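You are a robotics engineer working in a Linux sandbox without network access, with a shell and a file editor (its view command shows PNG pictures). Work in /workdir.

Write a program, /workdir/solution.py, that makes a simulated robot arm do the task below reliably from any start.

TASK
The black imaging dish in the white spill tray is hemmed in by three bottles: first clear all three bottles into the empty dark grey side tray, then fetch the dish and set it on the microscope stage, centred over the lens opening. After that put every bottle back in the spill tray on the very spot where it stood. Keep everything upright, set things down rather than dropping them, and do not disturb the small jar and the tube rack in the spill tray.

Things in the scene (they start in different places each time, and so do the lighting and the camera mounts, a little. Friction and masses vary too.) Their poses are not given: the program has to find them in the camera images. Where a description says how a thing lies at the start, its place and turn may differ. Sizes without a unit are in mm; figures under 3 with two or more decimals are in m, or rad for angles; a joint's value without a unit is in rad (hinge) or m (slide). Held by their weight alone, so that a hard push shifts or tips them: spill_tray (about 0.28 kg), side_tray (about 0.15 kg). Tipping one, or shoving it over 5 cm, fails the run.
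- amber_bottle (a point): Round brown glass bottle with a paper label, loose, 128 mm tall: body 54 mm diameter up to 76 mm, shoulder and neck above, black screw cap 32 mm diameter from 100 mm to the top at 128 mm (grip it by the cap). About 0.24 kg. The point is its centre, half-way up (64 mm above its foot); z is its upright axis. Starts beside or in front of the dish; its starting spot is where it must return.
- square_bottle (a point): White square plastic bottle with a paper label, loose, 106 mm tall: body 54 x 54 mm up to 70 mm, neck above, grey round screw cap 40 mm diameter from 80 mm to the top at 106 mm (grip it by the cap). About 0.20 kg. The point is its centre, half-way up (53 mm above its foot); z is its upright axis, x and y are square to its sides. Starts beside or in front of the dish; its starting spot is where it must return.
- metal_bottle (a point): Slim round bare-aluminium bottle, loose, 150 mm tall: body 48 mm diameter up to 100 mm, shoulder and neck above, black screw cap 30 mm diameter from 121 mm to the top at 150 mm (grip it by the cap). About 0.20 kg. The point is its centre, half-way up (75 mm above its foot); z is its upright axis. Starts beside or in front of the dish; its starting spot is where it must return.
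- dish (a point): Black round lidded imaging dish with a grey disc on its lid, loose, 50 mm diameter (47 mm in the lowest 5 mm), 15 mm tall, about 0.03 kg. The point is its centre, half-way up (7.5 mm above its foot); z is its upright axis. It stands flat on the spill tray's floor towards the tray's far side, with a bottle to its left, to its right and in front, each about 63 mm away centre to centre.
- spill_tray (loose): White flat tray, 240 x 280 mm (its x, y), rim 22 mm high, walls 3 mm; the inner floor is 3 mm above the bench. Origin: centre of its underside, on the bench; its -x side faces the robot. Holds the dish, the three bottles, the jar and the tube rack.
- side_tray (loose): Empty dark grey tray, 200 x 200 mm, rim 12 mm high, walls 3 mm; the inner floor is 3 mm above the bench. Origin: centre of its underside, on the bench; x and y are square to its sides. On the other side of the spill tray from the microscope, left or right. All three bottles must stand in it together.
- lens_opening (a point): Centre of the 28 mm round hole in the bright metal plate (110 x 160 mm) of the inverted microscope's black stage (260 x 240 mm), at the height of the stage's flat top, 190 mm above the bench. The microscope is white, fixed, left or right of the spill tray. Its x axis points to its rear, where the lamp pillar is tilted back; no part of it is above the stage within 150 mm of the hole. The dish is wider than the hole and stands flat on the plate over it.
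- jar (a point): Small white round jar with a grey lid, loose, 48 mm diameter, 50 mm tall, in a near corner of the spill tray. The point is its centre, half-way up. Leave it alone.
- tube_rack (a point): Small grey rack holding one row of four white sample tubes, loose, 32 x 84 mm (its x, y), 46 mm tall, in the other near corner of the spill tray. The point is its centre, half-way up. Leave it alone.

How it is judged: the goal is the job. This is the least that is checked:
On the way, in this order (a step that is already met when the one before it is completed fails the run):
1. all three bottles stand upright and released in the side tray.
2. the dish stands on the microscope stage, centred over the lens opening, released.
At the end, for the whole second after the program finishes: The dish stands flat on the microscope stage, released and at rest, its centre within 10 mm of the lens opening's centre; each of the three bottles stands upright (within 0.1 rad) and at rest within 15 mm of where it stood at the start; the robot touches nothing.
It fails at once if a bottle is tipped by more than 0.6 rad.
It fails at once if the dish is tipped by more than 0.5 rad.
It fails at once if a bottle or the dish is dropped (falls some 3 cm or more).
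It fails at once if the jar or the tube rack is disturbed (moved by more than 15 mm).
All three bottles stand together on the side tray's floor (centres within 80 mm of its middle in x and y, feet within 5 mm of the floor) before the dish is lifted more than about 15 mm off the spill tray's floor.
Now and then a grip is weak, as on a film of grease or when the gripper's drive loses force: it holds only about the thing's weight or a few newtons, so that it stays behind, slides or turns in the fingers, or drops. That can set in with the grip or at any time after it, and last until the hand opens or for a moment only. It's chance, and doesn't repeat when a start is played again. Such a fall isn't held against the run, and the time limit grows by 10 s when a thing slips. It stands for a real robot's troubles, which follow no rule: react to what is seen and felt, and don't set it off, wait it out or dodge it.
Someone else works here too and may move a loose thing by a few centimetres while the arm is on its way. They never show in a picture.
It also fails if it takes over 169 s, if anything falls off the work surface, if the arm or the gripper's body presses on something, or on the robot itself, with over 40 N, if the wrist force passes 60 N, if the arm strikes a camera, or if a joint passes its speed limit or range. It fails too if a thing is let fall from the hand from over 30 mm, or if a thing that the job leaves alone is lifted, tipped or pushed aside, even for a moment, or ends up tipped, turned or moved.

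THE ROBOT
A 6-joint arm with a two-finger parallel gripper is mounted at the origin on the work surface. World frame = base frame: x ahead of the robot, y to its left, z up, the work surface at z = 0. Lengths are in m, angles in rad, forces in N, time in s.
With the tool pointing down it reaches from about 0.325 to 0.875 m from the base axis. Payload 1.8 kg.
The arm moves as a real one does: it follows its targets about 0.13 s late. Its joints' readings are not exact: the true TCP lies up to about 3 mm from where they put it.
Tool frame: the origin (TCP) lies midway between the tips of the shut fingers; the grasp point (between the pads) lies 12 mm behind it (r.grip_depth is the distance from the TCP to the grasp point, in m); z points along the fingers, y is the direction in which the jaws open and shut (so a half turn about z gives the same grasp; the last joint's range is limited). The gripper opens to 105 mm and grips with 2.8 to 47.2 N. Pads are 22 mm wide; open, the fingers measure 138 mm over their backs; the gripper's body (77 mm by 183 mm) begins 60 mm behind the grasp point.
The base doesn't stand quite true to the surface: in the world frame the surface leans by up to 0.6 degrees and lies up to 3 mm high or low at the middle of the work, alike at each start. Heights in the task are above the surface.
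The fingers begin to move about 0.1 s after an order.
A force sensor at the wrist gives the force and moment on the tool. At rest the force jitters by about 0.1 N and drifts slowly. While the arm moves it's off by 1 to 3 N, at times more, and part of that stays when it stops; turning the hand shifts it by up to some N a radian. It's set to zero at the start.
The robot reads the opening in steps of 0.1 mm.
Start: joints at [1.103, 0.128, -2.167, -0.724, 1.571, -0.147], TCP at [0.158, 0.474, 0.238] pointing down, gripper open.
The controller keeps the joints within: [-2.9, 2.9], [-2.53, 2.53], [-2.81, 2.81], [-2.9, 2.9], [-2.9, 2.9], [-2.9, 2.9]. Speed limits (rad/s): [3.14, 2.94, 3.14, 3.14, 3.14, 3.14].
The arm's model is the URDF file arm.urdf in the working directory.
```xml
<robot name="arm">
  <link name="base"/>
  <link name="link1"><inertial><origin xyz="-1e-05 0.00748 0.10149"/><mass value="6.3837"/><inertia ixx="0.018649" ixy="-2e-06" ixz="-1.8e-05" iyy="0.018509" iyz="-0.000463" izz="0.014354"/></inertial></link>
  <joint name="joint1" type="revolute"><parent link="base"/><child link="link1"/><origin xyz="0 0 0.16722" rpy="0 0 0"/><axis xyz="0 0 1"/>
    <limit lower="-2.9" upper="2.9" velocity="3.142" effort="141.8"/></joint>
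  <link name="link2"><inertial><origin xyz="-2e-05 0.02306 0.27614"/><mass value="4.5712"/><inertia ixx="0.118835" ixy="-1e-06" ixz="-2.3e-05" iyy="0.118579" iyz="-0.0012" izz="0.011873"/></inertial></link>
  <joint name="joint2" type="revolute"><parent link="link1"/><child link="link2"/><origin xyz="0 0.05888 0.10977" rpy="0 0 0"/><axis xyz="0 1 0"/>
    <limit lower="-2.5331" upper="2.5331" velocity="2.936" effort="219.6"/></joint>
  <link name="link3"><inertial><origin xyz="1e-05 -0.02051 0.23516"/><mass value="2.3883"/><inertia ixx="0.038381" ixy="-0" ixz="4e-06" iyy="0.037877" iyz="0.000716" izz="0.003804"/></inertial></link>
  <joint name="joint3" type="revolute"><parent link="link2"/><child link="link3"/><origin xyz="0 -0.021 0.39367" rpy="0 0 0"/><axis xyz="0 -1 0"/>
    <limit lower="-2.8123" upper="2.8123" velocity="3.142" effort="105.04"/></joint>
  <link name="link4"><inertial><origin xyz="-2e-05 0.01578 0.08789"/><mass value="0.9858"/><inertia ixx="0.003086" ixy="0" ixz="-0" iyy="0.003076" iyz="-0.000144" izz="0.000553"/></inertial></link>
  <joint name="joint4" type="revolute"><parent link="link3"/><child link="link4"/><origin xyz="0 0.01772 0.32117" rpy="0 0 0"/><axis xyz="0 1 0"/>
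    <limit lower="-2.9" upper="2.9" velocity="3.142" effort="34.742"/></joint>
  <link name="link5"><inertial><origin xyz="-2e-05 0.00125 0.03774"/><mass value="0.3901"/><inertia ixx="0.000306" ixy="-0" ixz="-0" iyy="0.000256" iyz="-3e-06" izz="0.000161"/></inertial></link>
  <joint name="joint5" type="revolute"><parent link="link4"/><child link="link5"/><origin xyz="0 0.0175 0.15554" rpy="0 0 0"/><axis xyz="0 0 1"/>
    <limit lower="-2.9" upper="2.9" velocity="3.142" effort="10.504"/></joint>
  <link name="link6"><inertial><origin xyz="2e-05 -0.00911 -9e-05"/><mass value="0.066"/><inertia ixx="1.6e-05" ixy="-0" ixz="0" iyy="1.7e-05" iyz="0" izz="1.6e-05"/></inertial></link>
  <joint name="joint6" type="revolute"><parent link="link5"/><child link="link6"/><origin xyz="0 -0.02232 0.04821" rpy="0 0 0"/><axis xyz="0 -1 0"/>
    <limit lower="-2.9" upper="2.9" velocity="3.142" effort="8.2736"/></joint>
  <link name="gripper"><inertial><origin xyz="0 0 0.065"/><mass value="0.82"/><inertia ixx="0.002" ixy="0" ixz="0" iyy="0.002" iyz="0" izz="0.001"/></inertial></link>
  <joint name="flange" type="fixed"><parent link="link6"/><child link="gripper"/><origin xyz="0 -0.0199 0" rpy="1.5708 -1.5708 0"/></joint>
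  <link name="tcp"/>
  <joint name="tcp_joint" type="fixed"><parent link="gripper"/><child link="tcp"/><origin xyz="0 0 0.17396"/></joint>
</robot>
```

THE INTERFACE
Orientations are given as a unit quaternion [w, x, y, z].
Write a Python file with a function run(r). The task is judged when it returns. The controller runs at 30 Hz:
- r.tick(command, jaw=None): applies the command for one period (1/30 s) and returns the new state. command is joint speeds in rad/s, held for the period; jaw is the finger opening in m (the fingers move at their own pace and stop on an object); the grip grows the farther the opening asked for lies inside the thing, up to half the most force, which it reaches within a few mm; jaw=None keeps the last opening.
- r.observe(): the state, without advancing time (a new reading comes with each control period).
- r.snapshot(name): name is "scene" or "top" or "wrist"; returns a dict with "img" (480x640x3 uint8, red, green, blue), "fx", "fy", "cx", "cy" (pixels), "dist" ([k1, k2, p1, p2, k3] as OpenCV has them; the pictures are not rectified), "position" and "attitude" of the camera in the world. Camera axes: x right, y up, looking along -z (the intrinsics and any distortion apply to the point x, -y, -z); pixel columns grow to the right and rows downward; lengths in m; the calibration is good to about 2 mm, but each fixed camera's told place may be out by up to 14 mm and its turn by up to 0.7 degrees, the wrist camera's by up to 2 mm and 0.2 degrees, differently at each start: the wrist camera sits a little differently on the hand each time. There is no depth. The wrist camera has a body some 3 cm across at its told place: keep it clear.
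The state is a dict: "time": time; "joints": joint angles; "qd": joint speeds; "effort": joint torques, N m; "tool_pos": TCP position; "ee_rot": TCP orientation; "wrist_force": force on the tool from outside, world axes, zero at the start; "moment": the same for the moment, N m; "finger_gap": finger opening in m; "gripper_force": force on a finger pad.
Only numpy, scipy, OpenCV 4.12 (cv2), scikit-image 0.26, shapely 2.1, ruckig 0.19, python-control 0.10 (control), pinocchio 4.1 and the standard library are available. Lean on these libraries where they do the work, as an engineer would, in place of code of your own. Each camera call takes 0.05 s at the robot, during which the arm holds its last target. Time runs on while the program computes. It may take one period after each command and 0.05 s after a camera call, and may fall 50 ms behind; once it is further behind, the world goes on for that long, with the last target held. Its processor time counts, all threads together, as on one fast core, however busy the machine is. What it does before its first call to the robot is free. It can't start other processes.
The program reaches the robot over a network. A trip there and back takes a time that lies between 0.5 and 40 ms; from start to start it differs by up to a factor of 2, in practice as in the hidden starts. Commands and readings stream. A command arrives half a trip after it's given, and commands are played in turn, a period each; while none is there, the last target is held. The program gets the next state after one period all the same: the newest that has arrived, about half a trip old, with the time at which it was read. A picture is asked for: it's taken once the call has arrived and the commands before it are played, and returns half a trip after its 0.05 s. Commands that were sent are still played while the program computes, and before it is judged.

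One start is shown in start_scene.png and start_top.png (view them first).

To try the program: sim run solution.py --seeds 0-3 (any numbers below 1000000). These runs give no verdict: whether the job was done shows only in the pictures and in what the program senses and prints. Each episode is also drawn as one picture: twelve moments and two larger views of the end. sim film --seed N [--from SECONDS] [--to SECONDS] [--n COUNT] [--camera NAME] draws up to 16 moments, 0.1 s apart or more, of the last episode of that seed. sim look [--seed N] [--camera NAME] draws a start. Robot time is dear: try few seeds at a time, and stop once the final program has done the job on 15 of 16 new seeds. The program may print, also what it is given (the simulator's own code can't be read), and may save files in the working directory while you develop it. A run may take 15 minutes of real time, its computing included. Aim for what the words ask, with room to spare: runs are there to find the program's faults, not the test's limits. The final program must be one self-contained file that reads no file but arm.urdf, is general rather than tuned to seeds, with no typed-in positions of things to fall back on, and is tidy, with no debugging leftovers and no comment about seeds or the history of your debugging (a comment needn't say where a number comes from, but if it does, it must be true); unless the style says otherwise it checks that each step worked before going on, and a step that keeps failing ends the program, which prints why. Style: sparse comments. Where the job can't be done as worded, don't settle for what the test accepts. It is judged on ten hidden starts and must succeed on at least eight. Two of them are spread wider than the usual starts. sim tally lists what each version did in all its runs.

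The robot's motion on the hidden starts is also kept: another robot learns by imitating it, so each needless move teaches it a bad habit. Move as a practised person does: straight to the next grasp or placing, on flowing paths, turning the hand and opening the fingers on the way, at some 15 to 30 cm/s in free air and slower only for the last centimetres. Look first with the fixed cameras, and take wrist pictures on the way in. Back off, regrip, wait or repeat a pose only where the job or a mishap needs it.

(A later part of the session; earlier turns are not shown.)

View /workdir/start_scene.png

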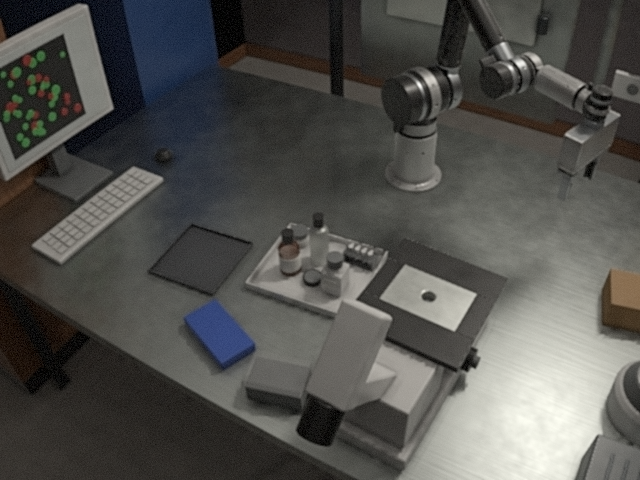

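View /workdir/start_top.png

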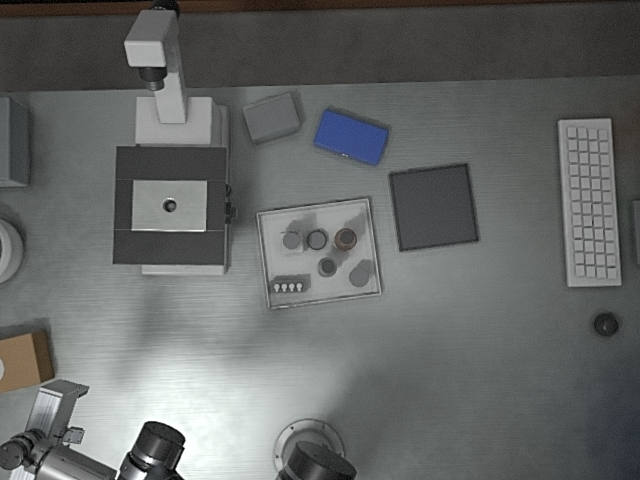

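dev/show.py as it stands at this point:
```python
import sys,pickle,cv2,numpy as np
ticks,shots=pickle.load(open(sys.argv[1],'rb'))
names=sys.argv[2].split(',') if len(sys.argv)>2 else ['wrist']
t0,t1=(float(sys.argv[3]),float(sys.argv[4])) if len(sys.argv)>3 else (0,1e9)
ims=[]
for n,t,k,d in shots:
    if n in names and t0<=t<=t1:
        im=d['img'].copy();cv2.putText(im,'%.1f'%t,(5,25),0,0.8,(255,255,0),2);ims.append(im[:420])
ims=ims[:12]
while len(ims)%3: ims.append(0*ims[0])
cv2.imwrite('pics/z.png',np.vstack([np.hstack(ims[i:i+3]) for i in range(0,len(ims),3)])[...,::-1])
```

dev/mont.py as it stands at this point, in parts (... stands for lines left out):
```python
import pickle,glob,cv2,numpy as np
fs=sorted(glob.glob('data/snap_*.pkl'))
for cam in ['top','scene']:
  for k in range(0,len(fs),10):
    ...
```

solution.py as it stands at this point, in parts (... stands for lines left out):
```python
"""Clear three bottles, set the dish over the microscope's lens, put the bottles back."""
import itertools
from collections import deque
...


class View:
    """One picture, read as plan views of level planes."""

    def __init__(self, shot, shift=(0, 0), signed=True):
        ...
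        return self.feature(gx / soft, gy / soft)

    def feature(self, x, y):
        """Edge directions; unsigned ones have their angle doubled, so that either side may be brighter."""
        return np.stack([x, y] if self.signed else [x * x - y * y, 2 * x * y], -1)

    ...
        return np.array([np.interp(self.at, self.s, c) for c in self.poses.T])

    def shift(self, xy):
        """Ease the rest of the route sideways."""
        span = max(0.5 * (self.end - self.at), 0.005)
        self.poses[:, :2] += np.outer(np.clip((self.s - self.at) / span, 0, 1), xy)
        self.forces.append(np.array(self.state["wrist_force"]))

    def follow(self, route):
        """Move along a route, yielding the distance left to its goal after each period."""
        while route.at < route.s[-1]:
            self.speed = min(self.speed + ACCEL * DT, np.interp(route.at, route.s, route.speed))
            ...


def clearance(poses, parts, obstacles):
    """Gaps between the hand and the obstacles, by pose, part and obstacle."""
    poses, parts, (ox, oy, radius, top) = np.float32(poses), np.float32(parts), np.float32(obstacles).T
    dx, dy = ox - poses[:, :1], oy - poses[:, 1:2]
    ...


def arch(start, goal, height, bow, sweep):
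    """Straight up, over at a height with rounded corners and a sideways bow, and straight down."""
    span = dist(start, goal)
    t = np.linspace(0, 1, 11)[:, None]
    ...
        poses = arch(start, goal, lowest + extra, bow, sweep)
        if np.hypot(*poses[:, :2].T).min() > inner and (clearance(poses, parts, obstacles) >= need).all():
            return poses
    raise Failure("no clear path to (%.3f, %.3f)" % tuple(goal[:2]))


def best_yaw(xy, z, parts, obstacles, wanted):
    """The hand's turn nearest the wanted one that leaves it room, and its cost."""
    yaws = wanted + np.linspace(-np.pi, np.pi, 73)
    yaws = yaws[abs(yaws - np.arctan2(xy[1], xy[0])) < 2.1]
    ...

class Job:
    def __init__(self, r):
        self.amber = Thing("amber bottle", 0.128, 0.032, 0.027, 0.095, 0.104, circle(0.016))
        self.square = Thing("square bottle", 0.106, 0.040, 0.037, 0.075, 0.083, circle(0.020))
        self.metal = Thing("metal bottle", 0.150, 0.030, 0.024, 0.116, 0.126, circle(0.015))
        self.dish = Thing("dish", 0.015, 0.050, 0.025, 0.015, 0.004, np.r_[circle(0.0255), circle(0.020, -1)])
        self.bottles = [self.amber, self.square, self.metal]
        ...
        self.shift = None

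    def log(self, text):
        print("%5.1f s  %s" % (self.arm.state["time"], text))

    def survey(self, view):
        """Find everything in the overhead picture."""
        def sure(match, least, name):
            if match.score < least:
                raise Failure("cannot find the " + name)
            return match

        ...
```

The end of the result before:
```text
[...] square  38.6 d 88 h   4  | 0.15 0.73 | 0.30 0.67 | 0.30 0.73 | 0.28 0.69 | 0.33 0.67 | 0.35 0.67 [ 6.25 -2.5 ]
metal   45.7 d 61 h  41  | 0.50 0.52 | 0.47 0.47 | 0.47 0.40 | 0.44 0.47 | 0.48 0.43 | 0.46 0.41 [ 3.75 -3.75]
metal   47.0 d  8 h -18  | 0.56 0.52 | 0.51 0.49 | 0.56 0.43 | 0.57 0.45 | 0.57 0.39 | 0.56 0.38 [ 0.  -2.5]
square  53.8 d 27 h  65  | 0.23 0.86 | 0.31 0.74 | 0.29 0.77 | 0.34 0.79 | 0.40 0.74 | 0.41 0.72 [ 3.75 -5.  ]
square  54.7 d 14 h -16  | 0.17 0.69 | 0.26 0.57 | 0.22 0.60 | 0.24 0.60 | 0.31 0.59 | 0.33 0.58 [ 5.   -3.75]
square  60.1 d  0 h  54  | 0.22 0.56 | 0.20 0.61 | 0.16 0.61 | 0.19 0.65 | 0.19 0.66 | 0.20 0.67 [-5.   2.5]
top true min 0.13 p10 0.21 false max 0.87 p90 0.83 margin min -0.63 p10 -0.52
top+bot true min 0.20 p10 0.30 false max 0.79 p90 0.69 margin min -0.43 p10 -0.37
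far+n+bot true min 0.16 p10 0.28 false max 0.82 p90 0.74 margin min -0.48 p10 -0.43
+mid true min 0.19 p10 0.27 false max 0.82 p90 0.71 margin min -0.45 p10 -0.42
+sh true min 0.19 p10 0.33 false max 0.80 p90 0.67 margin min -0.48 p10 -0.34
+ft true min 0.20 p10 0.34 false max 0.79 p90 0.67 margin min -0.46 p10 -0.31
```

```bash
cd /workdir; f=data/run_218240_9403.pkl; python dev/show.py $f wrist,top 52 70
```

View /workdir/pics/z.png

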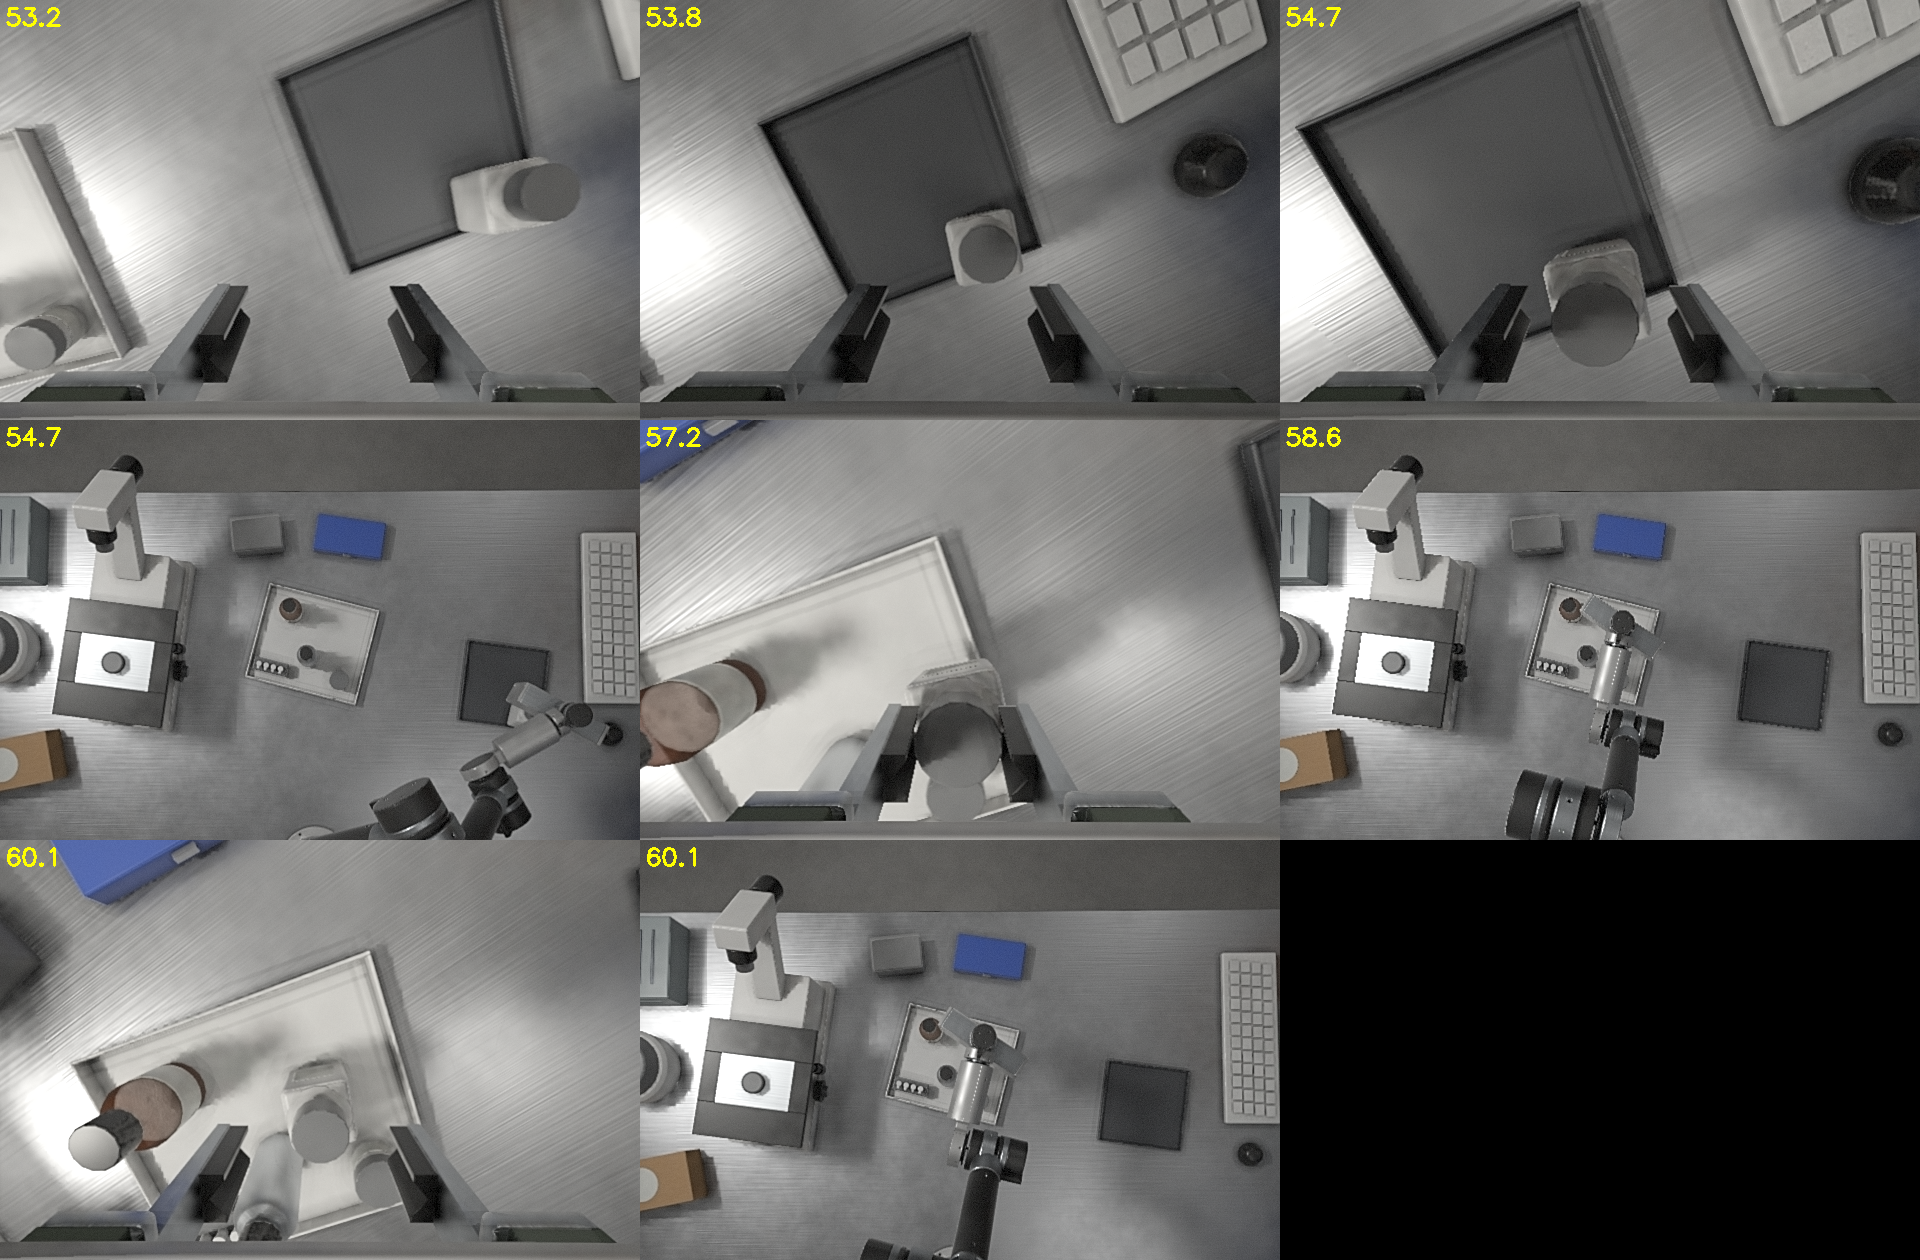

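```bash
cd /workdir; cat > solution.py <<'E'
"""Clear three bottles, set the dish over the microscope's lens, put the bottles back."""
import itertools
from collections import deque
from dataclasses import dataclass

import cv2
import numpy as np
import pinocchio as pin
from scipy.spatial.transform import Rotation

cv2.setNumThreads(1)

DT = 1 / 30
FLOOR = 0.003
STAGE = 0.190


class Failure(Exception):
    pass


@dataclass
class Frame:
    xy: np.ndarray
    yaw: float = 0.0
    score: float = 0.0

    def world(self, p):
        return self.xy + p @ rot(self.yaw).T

    def local(self, p):
        return (p - self.xy) @ rot(self.yaw)

    def holds(self, p, half):
        return (abs(self.local(p)) < half).all(-1)


def rot(a):
    return np.array([[np.cos(a), -np.sin(a)], [np.sin(a), np.cos(a)]])


def dist(a, b):
    return float(np.hypot(a[0] - b[0], a[1] - b[1]))


def apart(p, points, gap):
    return np.all([np.linalg.norm(p - q, axis=-1) > gap for q in points], 0)


def matrix(quat):
    return Rotation.from_quat(quat, scalar_first=True).as_matrix()


# ---------------------------------------------------------------- vision
# An outline is rows of (x, y, nx, ny), the normal pointing to the brighter side.

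def circle(radius, sign=1):
    a = np.linspace(0, 2 * np.pi, 120, endpoint=False)
    n = np.c_[np.cos(a), np.sin(a)]
    return np.c_[radius * n, sign * n]


def rectangle(sx, sy, sign=1):
    t = np.linspace(-0.48, 0.48, 100)[:, None]
    sides = []
    for n in np.array([[1.0, 0], [0, 1], [-1, 0], [0, -1]]):
        points = (n / 2 + t * n[::-1]) * (sx, sy)
        sides.append(np.c_[points, np.tile(sign * n, (len(t), 1))])
    return np.vstack(sides)


SPILL_RIM = np.r_[rectangle(0.242, 0.282, -1), rectangle(0.232, 0.272)]
SIDE_RIM = rectangle(0.200, 0.200)
PLATE = rectangle(0.110, 0.160, -1)
STAGE_TOP = np.r_[PLATE, PLATE, rectangle(0.260, 0.240)]
LID = np.r_[circle(0.0252), circle(0.021, -1)]
TUBES = np.vstack([circle(0.006, -1) + (0, y, 0, 0) for y in (-0.0285, -0.0095, 0.0095, 0.0285)])


def peak(maps, grid, yaws=(0.0,), weight=1):
    at = np.unravel_index(np.argmax(maps * weight), maps.shape)
    fine = np.zeros(3)
    for axis in range(3):
        if 0 < at[axis] < maps.shape[axis] - 1:
            a, b, c = (maps[at[:axis] + (at[axis] + d,) + at[axis + 1:]] for d in (-1, 0, 1))
            fine[axis] = np.clip((c - a) / max(2 * (2 * b - a - c), 1e-6), -0.5, 0.5)
    yaw = np.interp(at[0] + fine[0], np.arange(len(yaws)), yaws)
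    return Frame(grid[at[1:]] + (grid[1, 1] - grid[0, 0]) * fine[1:], float(yaw), float(maps[at]))


class View:
    """One picture, read as plan views of level planes."""

    def __init__(self, shot, mask=None, signed=True):
        self.shot = shot
        self.signed = signed
        self.origin = np.array(shot["position"])
        self.axes = matrix(shot["attitude"]) * (1, -1, -1)
        self.k = np.array([[shot["fx"], 0, shot["cx"]], [0, shot["fy"], shot["cy"]], [0, 0, 1]])
        self.grey = cv2.cvtColor(shot["img"], cv2.COLOR_RGB2GRAY).astype(np.float32)
        self.mask = mask

    def sampler(self, centre, n, z, res):
        """Pixel places of a grid of 2n + 1 cells at height z; rows run along x and columns along y."""
        corner = np.r_[centre - n * res, z] - self.origin
        to_ray = self.axes.T @ np.c_[(0, res, 0), (res, 0, 0), corner]
        size = (int(2 * n[1] + 1), int(2 * n[0] + 1))
        return cv2.initUndistortRectifyMap(self.k, np.asarray(self.shot["dist"]), np.eye(3),
                                           np.linalg.inv(to_ray), size, cv2.CV_32FC1)

    def feature(self, x, y):
        """Edge directions; unsigned ones have their angle doubled, so that either side may be brighter."""
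        return np.stack([x, y] if self.signed else [x * x - y * y, 2 * x * y], -1)

    def kernel(self, outline, yaw, m, res):
        p = outline[:, :2] @ rot(yaw).T / res + m
        weights = self.feature(*(rot(yaw) @ outline[:, 2:].T)) / len(outline)
        k = np.zeros((2 * m + 1, 2 * m + 1, 2), np.float32)
        for step in itertools.product((0, 1), repeat=2):
            cell = np.floor(p).astype(int) + step
            np.add.at(k, tuple(cell.T), weights * np.prod(1 - abs(p - cell), 1)[:, None])
        return k

    def scores(self, outline, z, centre, reach, res, yaws=(0.0,), least_seen=0.7):
        """How well an outline at height z fits, up to 1, by turn and place; and those places."""
        m = int(np.hypot(*outline[:, :2].T).max() / res) + 2
        n = np.ceil(np.broadcast_to(reach, 2) / res).astype(int)
        u, v = self.sampler(centre, n + m, z, res)
        plan = cv2.remap(self.grey, u, v, cv2.INTER_LINEAR, borderMode=cv2.BORDER_REPLICATE)
        g = np.log(cv2.GaussianBlur(plan, (0, 0), 0.8) + 15)
        gx, gy = cv2.Sobel(g, -1, 0, 1, scale=1 / 8), cv2.Sobel(g, -1, 1, 0, scale=1 / 8)
        soft = np.sqrt(gx * gx + gy * gy + 0.025 ** 2)
        edges = self.feature(gx / soft, gy / soft)
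        kernels = [self.kernel(outline, yaw, m, res) for yaw in yaws]
        share = 1
        if self.mask is not None:
            seen = cv2.remap(self.mask, u, v, cv2.INTER_NEAREST)
            edges *= seen[..., None]
            ink = np.linalg.norm(kernels[len(yaws) // 2], axis=2)
            share = np.maximum(cv2.matchTemplate(seen, ink, cv2.TM_CCORR), least_seen)
        maps = np.array([cv2.matchTemplate(edges, k, cv2.TM_CCORR) for k in kernels]) / share
        return maps, centre + res * np.stack(np.mgrid[-n[0]:n[0] + 1, -n[1]:n[1] + 1], -1)

    def find(self, outline, z, centre, reach, res, yaws=(0.0,), allowed=lambda p: 1, least_seen=0.7):
        maps, grid = self.scores(outline, z, centre, reach, res, yaws, least_seen)
        return peak(maps, grid, yaws, allowed(grid))

    def thing_scores(self, thing, centre, reach, res):
        """Scores for a thing's top together with the lower edges that face the camera."""
        layers = [(thing.outline, thing.height, 3)]
        if thing.cap_foot:
            cap = thing.outline
            facing = cap[:, 2:] @ (self.origin[:2] - centre) / max(dist(self.origin, centre), 1e-6)
            layers = [(np.r_[cap, cap[facing < 0]], thing.height, 3),
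                      (cap[abs(facing) < 0.25], (thing.height + thing.cap_foot) / 2, 1),
                      (cap[facing > -0.1], thing.cap_foot, 1)]
            if thing.round:
                layers.append((circle(thing.radius)[facing > -0.5], thing.shoulder, 1))
        total = 0
        for outline, height, weight in layers:
            maps, grid = self.scores(outline, thing.level + height, centre, reach, res)
            total = total + weight * maps
        return total / sum(layer[2] for layer in layers), grid

    def in_line(self, xy, z, plane):
        """Where a point seems to lie if taken to be at the plane's height."""
        o = self.origin
        return o[:2] + (xy - o[:2]) * (o[2] - plane) / (o[2] - z)

    def brownness(self, xy, z):
        u, v = self.sampler(xy, np.array([8, 8]), z, 0.003)
        patch = cv2.remap(self.shot["img"], u, v, cv2.INTER_LINEAR) + 10.0
        return float(np.percentile(patch[..., 0] / patch[..., 1], 80))


class WristCamera:
    """Takes pictures with the hand and its load masked out."""

    def __init__(self, r, state):
        self.r = r
        view, tool = View(r.snapshot("wrist")), matrix(state["ee_rot"])
        self.origin = tool.T @ (view.origin - state["tool_pos"])
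        self.to_pixel = view.k @ view.axes.T @ tool

    def view(self, gap, load=None, signed=False):
        g = gap / 2
        boxes = [((-0.013, 0.013), (g - 0.002, g + 0.010), (0.002, -0.045)),
                 ((-0.013, 0.013), (g + 0.004, g + 0.019), (-0.020, -0.070)),
                 ((-0.020, 0.020), (g + 0.012, g + 0.060), (-0.060, -0.070)),
                 ((-0.010, 0.040), (0, 0.095), (-0.071, -0.075))]
        solids = [np.array(list(itertools.product(*b))) * (1, side, 1) for b in boxes for side in (-1, 1)]
        if load:
            rings = ((load.radius, 0), (load.radius, load.shoulder), (load.width / 2, load.height))
            solids.append(np.vstack([np.c_[circle(radius + 0.003)[::10, :2], np.full(12, load.grip_height - h)]
                                     for radius, h in rings]))
        mask = np.pad(np.ones((474, 634), np.float32), 3)
        for solid in solids:
            p = (solid - self.origin) @ self.to_pixel.T
            cv2.fillConvexPoly(mask, cv2.convexHull((p[:, :2] / p[:, 2:]).astype(np.int32)), 0)
        return View(self.r.snapshot("wrist"), mask, signed)


# ---------------------------------------------------------------- motion
# A pose is (x, y, z, yaw) of the TCP, the tool pointing down.

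CRUISE = 0.27
ACCEL = 0.8
TURN_ARM = 0.16
SMOOTHING = np.hanning(9)[1:-1] / np.hanning(9).sum()


class Route:
    """A path with a speed limit that tapers off at its goal; it may creep on downwards to feel for a surface."""

    def __init__(self, poses, creep=0.0):
        poses = np.vstack([poses, poses[-1] - (0, 0, creep, 0)])
        along = np.r_[0, np.cumsum(np.linalg.norm(np.diff(poses, axis=0) * (1, 1, 1, TURN_ARM), axis=1))]
        self.s = np.linspace(0, along[-1] + 1e-6, max(int(along[-1] / 0.003), 3))
        self.poses = np.array([np.interp(self.s, along, c) for c in poses.T]).T
        self.goal = self.s[-1] - creep
        self.at = 0.0
        tangent = np.gradient(self.poses[:, :3], self.s, axis=0)
        bend = np.linalg.norm(np.gradient(tangent, self.s, axis=0), axis=1)
        left = np.maximum(self.goal - self.s, 0)
        taper = np.interp(left, (0, 0.02, 0.11), (0.015, 0.045, CRUISE)) if creep else 0.03 + 2.1 * left
        v = np.minimum(np.clip(np.sqrt(ACCEL / (bend + 1e-6)), 0.08, CRUISE), taper)
        braking = np.minimum.accumulate((v * v + 2 * ACCEL * self.s)[::-1])[::-1]
        self.speed = np.sqrt(braking - 2 * ACCEL * self.s)

    def pose(self):
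        return np.array([np.interp(self.at, self.s, c) for c in self.poses.T])

    def shift(self, xy):
        """Ease the rest of the route sideways."""
        span = max(0.5 * (self.goal - self.at), 0.005)
        self.poses[:, :2] += np.outer(np.clip((self.s - self.at) / span, 0, 1), xy)


class Arm:
    def __init__(self, r):
        self.model = pin.buildModelFromUrdf("arm.urdf")
        self.data = self.model.createData()
        self.tcp = self.model.getFrameId("tcp")
        self.r = r
        self.state = r.observe()
        self.q = np.array(self.state["joints"])
        self.jaw = None
        self.forces = deque(maxlen=12)
        self.pose = np.zeros(4)
        self.halt()

    @property
    def gap(self):
        return self.state["finger_gap"]

    @property
    def squeeze(self):
        return self.state["gripper_force"]

    def felt_pose(self):
        x_axis = matrix(self.state["ee_rot"])[:2, 0] @ rot(self.pose[3])
        return np.r_[self.state["tool_pos"], self.pose[3] + np.arctan2(x_axis[1], x_axis[0])]

    def push(self):
        """Fresh force on the hand, free of the sensor's slow errors."""
        f = np.array(self.forces)
        return f[-1] - np.median(f[:7], axis=0)

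    def solve(self, pose):
        c, s = np.cos(pose[3]), np.sin(pose[3])
        want = np.array([[c, s, 0], [s, -c, 0], [0, 0, -1]])
        q = self.q.copy()
        for _ in range(3):
            pin.framesForwardKinematics(self.model, self.data, q)
            now = self.data.oMf[self.tcp]
            error = np.r_[pose[:3] - now.translation, pin.log3(want @ now.rotation.T)]
            j = pin.computeFrameJacobian(self.model, self.data, q, self.tcp, pin.LOCAL_WORLD_ALIGNED)
            q += j.T @ np.linalg.solve(j @ j.T + 1e-5 * np.eye(6), error)
        return np.clip(q, self.model.lowerPositionLimit + 0.05, self.model.upperPositionLimit - 0.05)

    def step(self):
        self.recent.append(self.pose)
        qd = (self.solve(SMOOTHING @ np.array(self.recent)) - self.q) / DT
        qd /= max(1.0, np.max(abs(qd) / (0.6 * self.model.velocityLimit)))
        self.q += qd * DT
        self.state = self.r.tick(qd, self.jaw)
        self.forces.append(np.array(self.state["wrist_force"]))

    def follow(self, route):
        """Move along a route, yielding the distance left to its goal after each period."""
        self.forces.clear()
        while route.at < route.s[-1]:
            self.speed = min(self.speed + ACCEL * DT, np.interp(route.at, route.s, route.speed))
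            route.at += self.speed * DT
            self.pose = route.pose()
            self.step()
            yield route.goal - route.at
        for _ in range(len(SMOOTHING)):
            self.speed = 0.0
            self.step()
            yield route.goal - route.at

    def wait(self, seconds, until=lambda: False):
        self.speed = 0.0
        for _ in range(round(seconds / DT)):
            self.step()
            if until():
                return

    def halt(self):
        """Hold the place where the hand is, dropping the lead that the targets have on it."""
        self.pose = self.felt_pose()
        self.speed = 0.0
        self.recent = deque([self.pose] * len(SMOOTHING), maxlen=len(SMOOTHING))

    def stop(self):
        if self.speed < 0.13:
            self.halt()
        self.speed = 0.0

    def rise_to(self, z):
        if z > self.pose[2]:
            for _ in self.follow(Route(np.array([self.pose, np.r_[self.pose[:2], z, self.pose[3]]]))):
                pass


# ---------------------------------------------------------------- planning
# An obstacle is an upright cylinder (x, y, radius, top).

MARGIN = 0.012
SLIDE = 0.016
SPARE = 0.030


def block(frame, x0, x1, y0, y1, top, pitch):
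    xs, ys = (np.linspace(a + 0.4 * pitch, b - 0.4 * pitch, int((b - a) / pitch) + 1) for a, b in ((x0, x1), (y0, y1)))
    xy = frame.world(np.array(list(itertools.product(xs, ys))))
    return np.c_[xy, np.full(len(xy), 0.55 * pitch), np.full(len(xy), top)]


def rim(frame, sx, sy, top):
    xy = frame.world(rectangle(sx, sy)[2::5, :2])
    return np.c_[xy, np.full(len(xy), 0.004), np.full(len(xy), top)]


def hand_shape(opening, load=None):
    """Body, camera, fingers and load as (x, y, half x, half y, rounding, underside) in the hand's frame."""
    parts = [(0, 0, 0.039, 0.092, 0, 0.071), (0.065, 0, 0.030, 0.025, 0, 0.130)]
    parts += [(0, side * (opening / 2 + 0.008), 0.013, 0.009, 0, 0) for side in (-1, 1)]
    if load:
        # The second copy keeps a load clear that has slid down in the fingers.
        parts += [(0, 0, 0, 0, load.radius, -load.grip_height - drop) for drop in (0, SLIDE)]
    return np.array(parts, float)


def clearance(poses, parts, obstacles):
    """Gaps between the hand and the obstacles, by pose, part and obstacle."""
    poses, parts, (ox, oy, radius, top) = np.float32(poses), np.float32(parts), np.float32(obstacles).T
    dx, dy = ox - poses[:, :1], oy - poses[:, 1:2]
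    c, s = np.cos(poses[:, 3:]), np.sin(poses[:, 3:])
    x, y, over = c * dx + s * dy, c * dy - s * dx, poses[:, 2:3] - top
    gaps = []
    for px, py, hx, hy, rounding, under in parts:
        ex, ey = np.maximum(abs(x - px) - hx, 0), np.maximum(abs(y - py) - hy, 0)
        gaps.append(np.maximum(np.sqrt(ex * ex + ey * ey) - rounding - radius, over + under))
    return np.stack(gaps, 1)


def near(obstacles, a, b, reach):
    way = b[:2] - a[:2]
    t = np.clip((obstacles[:, :2] - a[:2]) @ way / (way @ way + 1e-9), 0, 1)
    return obstacles[np.linalg.norm(obstacles[:, :2] - a[:2] - np.outer(t, way), axis=1) < reach]


def arch(start, goal, height, bow, sweep):
    """Straight up, over at a height with rounded corners and a sideways bow, and straight down."""
    span = max(dist(start, goal), 1e-6)
    rises = height - np.array([start[2], goal[2]])
    runs = sweep * rises / span
    runs /= max(runs.sum() / 0.95, 1)
    t = np.linspace(0, 1, 13)[:, None]
    ends = []
    for rise, run in zip(rises, runs):
        knee = height - rise + min(0.028, 0.55 * rise)
        corner = (1 - t) ** 2 * (0, knee) + 2 * t * (1 - t) * (0, height) + t ** 2 * (run, height)
        ends.append(np.vstack([(0, height - rise), corner]))
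    level = np.linspace((runs[0], height), (1 - runs[1], height), int(span / 0.015) + 3)[1:-1]
    u, z = np.vstack([ends[0], level, (ends[1] * (-1, 1) + (1, 0))[::-1]]).T
    way = goal[:2] - start[:2]
    xy = start[:2] + np.outer(u, way) + np.outer(4 * u * (1 - u) * bow, rot(np.pi / 2) @ way / span)
    return np.c_[xy, z, start[3] + (goal[3] - start[3]) * u * u * (3 - 2 * u)]


def plan(start, goal, parts, obstacles, lowest):
    """The lowest, straightest arch that keeps the margin, or the gap it has at its ends if that is less."""
    obstacles = near(obstacles, start, goal, 0.22)
    need = np.minimum(MARGIN, clearance([start, goal], parts, obstacles).min(0) - 0.001)
    inner = min(0.33, np.hypot(*start[:2]), np.hypot(*goal[:2])) - 0.002
    lowest = max(lowest, start[2], goal[2])
    options = itertools.product((0, 0.012, 0.03, 0.05, 0.08, 0.12, 0.17, 0.23),
                                (0, 0.03, -0.03, 0.08, -0.08), (2.0, 1.0, 0.5, 0.25))
    for extra, bow, sweep in sorted(options, key=lambda o: o[0] + 0.8 * abs(o[1]) + 0.012 / o[2]):
        poses = arch(start, goal, lowest + extra, bow, sweep)
        if np.hypot(*poses[:, :2].T).min() > inner and (clearance(poses, parts, obstacles) >= need).all():
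            return poses
    raise Failure("no clear path to (%.3f, %.3f)" % tuple(goal[:2]))


def best_yaw(xy, z, opening, obstacles, wanted):
    """The hand's turn nearest the wanted one that leaves it room, and its cost."""
    yaws = wanted + np.linspace(-np.pi, np.pi, 73)
    yaws = yaws[abs(yaws - np.arctan2(xy[1], xy[0])) < 2.1]
    poses = np.c_[np.tile(np.r_[xy, z], (len(yaws), 1)), yaws]
    gaps = clearance(poses, hand_shape(opening), near(obstacles, xy, xy, 0.16)).min(2, initial=1)
    cost = abs(yaws - wanted) + 200 * np.maximum(0.016 - gaps, 0).sum(1)
    return yaws[cost.argmin()], cost.min()


# ---------------------------------------------------------------- the job

@dataclass(eq=False)
class Thing:
    name: str
    height: float
    width: float
    grip_height: float
    radius: float
    shoulder: float
    cap_foot: float = 0.0
    round: bool = True
    xy: np.ndarray = None
    level: float = FLOOR
    home: np.ndarray = None
    twist: float = 0.0

    @property
    def top(self):
        return self.level + self.height

    @property
    def outline(self):
        return circle(self.width / 2) if self.cap_foot else LID

    def cylinders(self):
        neck = self.cap_foot or self.height
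        return [(*self.xy, self.width / 2, self.top),
                (*self.xy, self.radius, self.level + (self.shoulder + neck) / 2)]


@dataclass
class Spot:
    """Where a thing is to stand: a place in a frame that is looked for again on the way in."""
    frame: Frame
    offset: np.ndarray
    level: float
    tolerance: float

    @property
    def xy(self):
        return self.frame.world(self.offset)


class Job:
    def __init__(self, r):
        self.amber = Thing("amber bottle", 0.128, 0.032, 0.104, 0.027, 0.076, 0.100)
        self.square = Thing("square bottle", 0.106, 0.040, 0.083, 0.037, 0.070, 0.080, round=False)
        self.metal = Thing("metal bottle", 0.150, 0.030, 0.126, 0.024, 0.100, 0.121)
        self.dish = Thing("dish", 0.015, 0.050, 0.004, 0.025, 0.015)
        self.bottles = [self.amber, self.square, self.metal]
        self.things = self.bottles + [self.dish]
        self.r = r
        self.arm = Arm(r)
        self.camera = WristCamera(r, self.arm.state)
        self.top_error = None
        self.survey(View(r.snapshot("top")))

    def log(self, text):
        print("%5.1f s  %s" % (self.arm.state["time"], text))

    # ---- seeing

    def survey(self, view):
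        """Find everything in the overhead picture."""
        def sure(match, least, name):
            if match.score < least:
                raise Failure("cannot find the " + name)
            return match

        def frame(name, outline, z, centre, reach, res, least):
            m = view.find(outline, z, centre, reach, res, np.arange(-0.91, 0.92, 13 * res))
            m = view.find(outline, z, m.xy, 0.018, 0.0015, m.yaw + np.linspace(-10, 10, 5) * res)
            return sure(m, least, name)

        def cap(bottle, taken):
            def allowed(p):
                return (self.spill.holds(p, (0.105, 0.125)) & ~self.rack.holds(p, (0.032, 0.058))
                        & apart(p, [dish.xy, self.jar.xy] + taken, 0.042))
            return sure(view.find(bottle.outline, bottle.top, dish.xy, 0.13, 0.0015, allowed=allowed), 0.45, bottle.name).xy

        dish = self.dish
        self.stage = frame("microscope", STAGE_TOP, STAGE, (0.5, 0), (0.3, 0.75), 0.007, 0.5)
        m = view.find(LID, dish.top, (0.58, 0), (0.28, 0.32), 0.002, allowed=lambda p: ~self.stage.holds(p, (0.6, 0.17)))
        dish.xy = sure(m, 0.6, dish.name).xy
        self.spill = frame("spill tray", SPILL_RIM, 0.022, dish.xy, 0.1, 0.003, 0.3)
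        beyond = self.spill.xy[1] + 0.45 * np.sign(self.spill.xy[1] - self.stage.xy[1])
        self.side = frame("side tray", SIDE_RIM, 0.012, (0.5, beyond), (0.3, 0.27), 0.007, 0.55)

        corners = self.spill.world(np.array([(-0.08, -0.085), (-0.08, 0.085)]))
        racks = [view.find(TUBES, 0.049, c, 0.03, 0.0015, self.spill.yaw + np.linspace(-0.2, 0.2, 5)) for c in corners]
        k = int(racks[1].score > racks[0].score)
        self.rack = sure(racks[k], 0.4, "tube rack")
        self.jar = sure(view.find(circle(0.024), 0.053, corners[1 - k], 0.025, 0.0015), 0.3, "jar")

        first = cap(self.metal, [])
        black = sorted([first, cap(self.metal, [first])], key=lambda xy: view.brownness(xy, 0.09))
        self.metal.xy = black[0]
        self.amber.xy = view.find(self.amber.outline, self.amber.top, black[1], 0.009, 0.0015).xy
        self.square.xy = cap(self.square, black)
        for bottle in self.bottles:
            bottle.home = self.spill.local(bottle.xy)

    def register(self, view):
        """Take out the overhead camera's mounting error: the shift at which the wrist camera sees the group."""
        maps = [view.thing_scores(t, t.xy, 0.045, 0.0015) for t in self.things]
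        offsets = maps[0][1] - self.things[0].xy
        group = peak(sum(m for m, _ in maps), offsets)
        fits = [peak(m, offsets, weight=~apart(offsets, [group.xy], 0.005)) for m, _ in maps]
        shifts = [f.xy for f in fits if f.score > 0.4]
        print("   register", [(f.xy.round(4), round(f.score, 2)) for f in fits])  # DEV
        if len(shifts) >= 2:
            self.top_error = np.median(shifts, axis=0)
            for item in self.things + [self.stage, self.spill, self.side, self.jar, self.rack]:
                item.xy = item.xy + self.top_error

    def locate(self, view, thing, expected, reach=0.05):
        """Look for a thing round the place where it is expected. Returns whether it was found."""
        maps, grid = view.thing_scores(thing, expected, reach, max(0.00125, reach / 70))
        lookalikes = [view.in_line(self.jar.xy, 0.053, thing.top)]
        lookalikes += [view.in_line(t.xy, t.level + h, thing.top) for t in self.things
                       if t is not thing for h in (t.shoulder, t.height)]
        as_expected = ~apart(grid, [expected], 0.006)
        m = peak(maps, grid, weight=np.where(as_expected, 1.3, apart(grid, lookalikes, 0.014)))
        print("   locate", thing.name, (m.xy - expected).round(4), "%.2f" % m.score, "rival %.2f" % (maps * apart(grid, lookalikes, 0.014) * apart(grid, [m.xy], 0.01)).max(), "h %.3f d %.3f" % (self.arm.felt_pose()[2] - thing.top, dist(self.arm.felt_pose(), m.xy)))  # DEV
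        if m.score < (0.33 if dist(m.xy, expected) < 0.006 else 0.45):
            return False
        thing.xy = view.find(thing.outline, thing.top, m.xy, 0.002, 0.001).xy
        return True

    def search(self, thing):
        """Back off upwards and find a thing that is not where it should be."""
        arm = self.arm
        arm.jaw = thing.width + SPARE
        clear = max(arm.pose[2], thing.top)
        for rise, reach in ((0.06, 0.09), (0.13, 0.18), (0.20, 0.27)):
            arm.rise_to(min(clear + rise, 0.40))
            arm.wait(0.4)
            view = self.camera.view(arm.gap)
            expected = thing.xy
            for level in (STAGE, FLOOR) if dist(expected, self.stage.xy) < 0.2 + reach else (FLOOR,):
                thing.level = level
                if arm.pose[2] > thing.top and self.locate(view, thing, expected, reach):
                    if self.stage.holds(thing.xy, (0.13, 0.12)) == (level == STAGE):
                        return
                    thing.xy = expected
        raise Failure("cannot find the %s standing anywhere" % thing.name)

    def track(self, frame, load):
        """Look for the side tray or the stage again past the load. Returns whether it was seen."""
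        if frame is self.side:
            outline, z, reach, turn, signed = SIDE_RIM, 0.012, 0.06, 0.24, True
        else:
            outline, z, reach, turn, signed = STAGE_TOP, STAGE, 0.03, 0.0, False
        view = self.camera.view(self.arm.gap, load, signed)
        yaws = frame.yaw + np.arange(-turn, turn + 0.01, 0.06)
        m = view.find(outline, z, frame.xy, reach, 0.004, yaws, least_seen=0.4)
        m = view.find(outline, z, m.xy, 0.006, 0.002, m.yaw + np.linspace(-0.03, 0.03, 3), least_seen=0.4)
        print("   track", (m.xy - frame.xy).round(4), "%.3f %.2f" % (m.yaw - frame.yaw, m.score))  # DEV
        if m.score < 0.45:
            return False
        if dist(m.xy, frame.xy) > 0.012:
            for thing in self.things:
                if thing is not load and frame.holds(thing.xy, 0.1):
                    thing.xy = m.world(frame.local(thing.xy))
        frame.xy, frame.yaw = m.xy, m.yaw
        return True

    def obstacles(self, without=None):
        return np.vstack([[c for t in self.things if t is not without for c in t.cylinders()],
                          rim(self.spill, 0.237, 0.277, 0.022), rim(self.side, 0.197, 0.197, 0.012),
                          (*self.jar.xy, 0.026, 0.054), block(self.rack, -0.018, 0.018, -0.045, 0.045, 0.050, 0.02),
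                          block(self.stage, -0.135, 0.135, -0.125, 0.125, STAGE, 0.04),
                          block(self.stage, -0.17, 0.30, -0.14, 0.14, 0.14, 0.05),
                          block(self.stage, 0.15, 0.33, -0.10, 0.10, 0.24, 0.05),
                          block(self.stage, 0.15, 0.40, -0.055, 0.055, 0.70, 0.05)])

    # ---- handling

    def reach_for(self, thing):
        """Bring the open fingers round a thing, looking at it on the way down. Returns whether they got there."""
        arm = self.arm
        arm.jaw = opening = thing.width + SPARE
        expected = thing.xy
        lowest = arm.pose[2] + 0.05 * any(arm.pose[2] < t.top and dist(arm.pose, t.xy) < 0.03 for t in self.things)
        for _ in range(3):
            aim, z = thing.xy, thing.level + thing.grip_height
            wanted = arm.pose[3] if self.top_error is not None else self.spill.yaw
            yaw, _ = best_yaw(aim, z, opening, self.obstacles(thing), wanted)
            lowest = max(lowest, thing.top + 0.05)
            route = Route(plan(arm.pose, np.r_[aim, z, yaw], hand_shape(opening), self.obstacles(), lowest))
            seen = False
            for left in arm.follow(route):
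                if thing is self.dish and left < 0.003 and arm.push()[2] > 3:
                    arm.halt()
                    arm.rise_to(arm.pose[2] + 0.002)
                    return True
                if np.linalg.norm(arm.push()) > 8:
                    arm.stop()
                    self.log("bumped into something on the way to the " + thing.name)
                    return False
                if self.top_error is None and left < 0.17:
                    self.register(self.camera.view(arm.gap))
                    if self.top_error is None:
                        self.register_from_above()
                        expected = thing.xy
                        break
                    route.shift(thing.xy - aim)
                    aim = expected = thing.xy
                elif not seen and left < thing.top - z + 0.016:
                    seen = self.locate(self.camera.view(arm.gap), thing, expected)
                    if not seen:
                        arm.stop()
                        self.log("the %s is not in sight" % thing.name)
                        return False
                    if dist(thing.xy, aim) > 0.008:
                        arm.stop()
                        self.log("the %s has been moved" % thing.name)
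                        break
                    route.shift(thing.xy - aim)
            else:
                return True
            lowest = 0
        return False

    def register_from_above(self):
        arm = self.arm
        above = np.r_[self.dish.xy - (0.04, 0), 0.27, self.spill.yaw]
        for _ in arm.follow(Route(np.array([arm.pose, above]))):
            pass
        self.register(self.camera.view(arm.gap))
        if self.top_error is None:
            raise Failure("the wrist camera does not see the bottles where the overhead camera does")

    def close_on(self, thing):
        arm = self.arm
        arm.jaw = thing.width - 0.012
        arm.wait(0.9, lambda: arm.squeeze > 18)
        arm.wait(0.07)
        print("   grip", "%.4f %.1f" % (arm.gap, arm.squeeze), (arm.felt_pose() - arm.pose).round(4))  # DEV
        return abs(arm.gap - thing.width) < 0.003 and arm.squeeze > 12

    def open_from(self, thing):
        self.arm.jaw = thing.width + SPARE
        self.arm.wait(1.0, lambda: self.arm.gap > thing.width + 0.7 * SPARE)

    def carry(self, thing, spot):
        """Take a gripped thing to its spot and feel it down. Returns whether it is still in the fingers."""
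        arm = self.arm
        start = arm.felt_pose()
        held_at = start[2] - thing.level
        ahead = (thing.xy - start[:2]) @ rot(start[3]) * (1, 0)
        source = Spot(Frame(thing.xy), np.zeros(2), thing.level, 0)
        wanted = arm.pose[3] - (thing.twist if spot.frame is self.spill else 0)
        lowest = start[2] + 0.05
        for _ in range(4):
            z = spot.level + held_at
            yaw, _ = best_yaw(spot.xy, z, thing.width + SPARE, self.obstacles(thing), wanted)
            aim = spot.xy
            goal = np.r_[aim - rot(yaw) @ ahead, z + 0.004, yaw]
            lowest = 0 if spot is source else max(lowest, z + (0.05 if thing.cap_foot else 0.035))
            route = Route(plan(arm.pose, goal, hand_shape(thing.width, thing), self.obstacles(thing), lowest), creep=0.018)
            looked = spot.frame is not self.side and spot.frame is not self.stage
            for left in arm.follow(route):
                here = arm.felt_pose()
                thing.xy = here[:2] + rot(here[3]) @ ahead
                landing = dist(here, goal) < 0.012 and left < 0.03
                if arm.gap < thing.width - 0.004:
                    arm.stop()
                    self.log("the %s slipped from the fingers" % thing.name)
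                    return False
                if landing and arm.push()[2] > (2.5 if left < 0.012 else 4):
                    arm.halt()
                    print("   down dz %.4f" % (here[2] - z), (thing.xy - spot.xy).round(4))  # DEV
                    felt = here[2] - held_at
                    thing.level = felt if abs(felt - spot.level) < 0.007 else spot.level
                    thing.twist += here[3] - start[3]
                    return True
                if arm.squeeze < 12 and spot is not source and dist(arm.pose, start) < 0.02 < left:
                    arm.stop()
                    self.log("the grip on the %s has gone weak" % thing.name)
                    spot, wanted = source, start[3]
                    break
                if np.linalg.norm(arm.push()) > 9:
                    arm.stop()
                    self.log("the %s bumped into something" % thing.name)
                    lowest = arm.pose[2] + 0.04
                    break
                if not looked and left < 0.04:
                    looked = True
                    if not self.track(spot.frame, thing):
                        self.log("poor view of where the %s goes" % thing.name)
                    if dist(spot.xy, aim) > 0.012:
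                        arm.stop()
                        self.log("the place for the %s has moved" % thing.name)
                        lowest = 0
                        break
                    route.shift(spot.xy - aim)
            else:
                self.log("felt no surface under the " + thing.name)
                thing.level = spot.level
                return True
        raise Failure("cannot bring the %s to its place" % thing.name)

    def move(self, thing, spot):
        """Pick a thing up and stand it on its spot, until it is seen to stand there."""
        arm = self.arm
        for _ in range(6):
            if dist(arm.pose, thing.xy) > 0.004 or arm.pose[2] > thing.top:
                if not self.reach_for(thing):
                    self.search(thing)
                    continue
            if not self.close_on(thing):
                self.log("poor grip on the " + thing.name)
            elif not self.carry(thing, spot):
                self.search(thing)
                continue
            self.open_from(thing)
            left_at = thing.xy
            if not self.locate(self.camera.view(arm.gap), thing, left_at, 0.025) or dist(thing.xy, left_at) > 0.005:
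                self.log("the %s did not stay where it was let go" % thing.name)
                self.search(thing)
            if dist(thing.xy, spot.xy) < spot.tolerance:
                self.log("%s placed, %.1f mm off" % (thing.name, 1000 * dist(thing.xy, spot.xy)))
                return
        raise Failure("the %s will not go to its place" % thing.name)

    def parking_spot(self, bottle, free):
        """A corner of the side tray: the far ones first, so that no bottle has to pass over another."""
        def cost(corner):
            xy = self.side.world(corner)
            beyond = (xy - self.side.xy) @ (self.side.xy - self.spill.xy) > 0
            _, turning = best_yaw(xy, FLOOR + bottle.grip_height, bottle.width + SPARE,
                                  self.obstacles(bottle), self.arm.pose[3] if self.top_error is not None else self.spill.yaw)
            return turning - 5 * beyond + dist(xy, bottle.xy) + 10 * (np.hypot(*xy) > 0.84)
        return Spot(self.side, free.pop(int(np.argmin([cost(c) for c in free]))), FLOOR, 0.015)

    def run(self):
        order = sorted(self.bottles, key=lambda b: dist(b.xy, self.side.xy))
        free = [np.array(c) for c in itertools.product((-0.045, 0.045), repeat=2)]
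        for bottle in order:
            self.move(bottle, self.parking_spot(bottle, free))
        self.move(self.dish, Spot(self.stage, np.zeros(2), STAGE, 0.005))
        for bottle in reversed(order):
            self.move(bottle, Spot(self.spill, bottle.home, FLOOR, 0.008))
        self.arm.rise_to(order[0].top + 0.05)
        self.log("done")


def run(r):
    try:
        Job(r).run()
    except Failure as why:
        print("stopped:", why)
E
cat > dev/t_track.py <<'E'
import sys,pickle,glob,time
sys.path.insert(0,'.')
from solution import *
snaps=[pickle.load(open(f,'rb')) for f in sorted(glob.glob('data/snap_*.pkl'))]
class R:
    def __init__(s,d,top): s.d=d;s.shot={'wrist':d['wrist'],'top':top}
    def observe(s): return s.d['state']
    def snapshot(s,n): return s.shot[n]
if __name__=='__main__':
  for f,err in (('data/run_218042_7671.pkl',(.005,-.014)),('data/run_218240_9403.pkl',(-.0135,-.002))):
    ticks,shots=pickle.load(open(f,'rb'));r=R(snaps[0],shots[0][3]);j=Job(r)
    for it in j.things+[j.stage,j.side]: it.xy=it.xy+err
    x0={id(q):(q.xy,q.yaw) for q in (j.stage,j.side)}
    for n,t,k,d in shots:
        s=ticks[k-1][2]
        if n!='wrist' or s['gripper_force']<15 or t>35: continue
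        g=s['finger_gap'];th=j.metal if g<.0303 else j.amber if g<.035 else j.square if g<.045 else j.dish
        fr=j.stage if th is j.dish else j.side;fr.xy,fr.yaw=x0[id(fr)]
        r.shot['wrist']=d;j.arm.state=s;t0=time.process_time();print('%.1f %s d=%.3f'%(t,th.name,dist(s['tool_pos'],fr.xy)),end='');j.track(fr,th);T=time.process_time()-t0
    print('T',T)
  v=j.camera.view(g,th);cv2.imwrite('pics/z.png',(v.shot['img']*(0.5+0.5*v.mask[...,None]))[...,::-1])
  # is the hole centred in the plate?
  o=[]
  for d in snaps:
    j=Job(R(d,d['top']));v=View(d['top']);p=v.find(PLATE,STAGE,j.stage.xy,.006,.001,(j.stage.yaw,));h=v.find(circle(.014),STAGE,p.xy,.006,.001);o.append(np.r_[j.stage.local(h.xy),j.stage.local(p.xy)])
  print(np.median(o,0).round(4),np.std(o,0).round(4))
E
python dev/t_track.py
```

View /workdir/pics/z.png

```text
6.0 amber bottle d=0.107   track [ 0.0031 -0.0007] -0.015 0.95
6.5 amber bottle d=0.002   track [ 0.0026 -0.0028] -0.001 0.97
13.3 metal bottle d=0.120   track [ 0.0025 -0.0026] 0.019 0.96
13.7 metal bottle d=0.050   track [ 0.0032 -0.0031] 0.012 0.97
20.9 square bottle d=0.191   track [-0.0072 -0.0043] -0.003 0.80
21.4 square bottle d=0.101   track [-0.0062 -0.0028] 0.035 0.78
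T 0.03425022100000019
6.7 square bottle d=0.120   track [ 0.0237 -0.0045] -0.004 0.96
7.2 square bottle d=0.033   track [ 0.0217 -0.006 ] -0.004 0.98
14.7 metal bottle d=0.118   track [ 0.0203 -0.0044] -0.002 0.81
15.2 metal bottle d=0.046   track [ 0.0205 -0.006 ] 0.005 0.97
23.3 amber bottle d=0.208   track [0.0247 0.0007] 0.044 0.89
23.8 amber bottle d=0.109   track [ 0.0197 -0.0056] -0.017 0.69
31.8 dish d=0.175   track [ 0.0014 -0.0028] -0.003 0.15
32.3 dish d=0.066   track [-0.0022 -0.0081] 0.030 0.81
T 0.033429661
[-0.0004 -0.0002 -0.0002  0.0001] [0.0004 0.001  0.0003 0.0005]
[ WARN:0@3.542] global loadsave.cpp:1063 imwrite_ Unsupported depth image for selected encoder is fallbacked to CV_8U.
```

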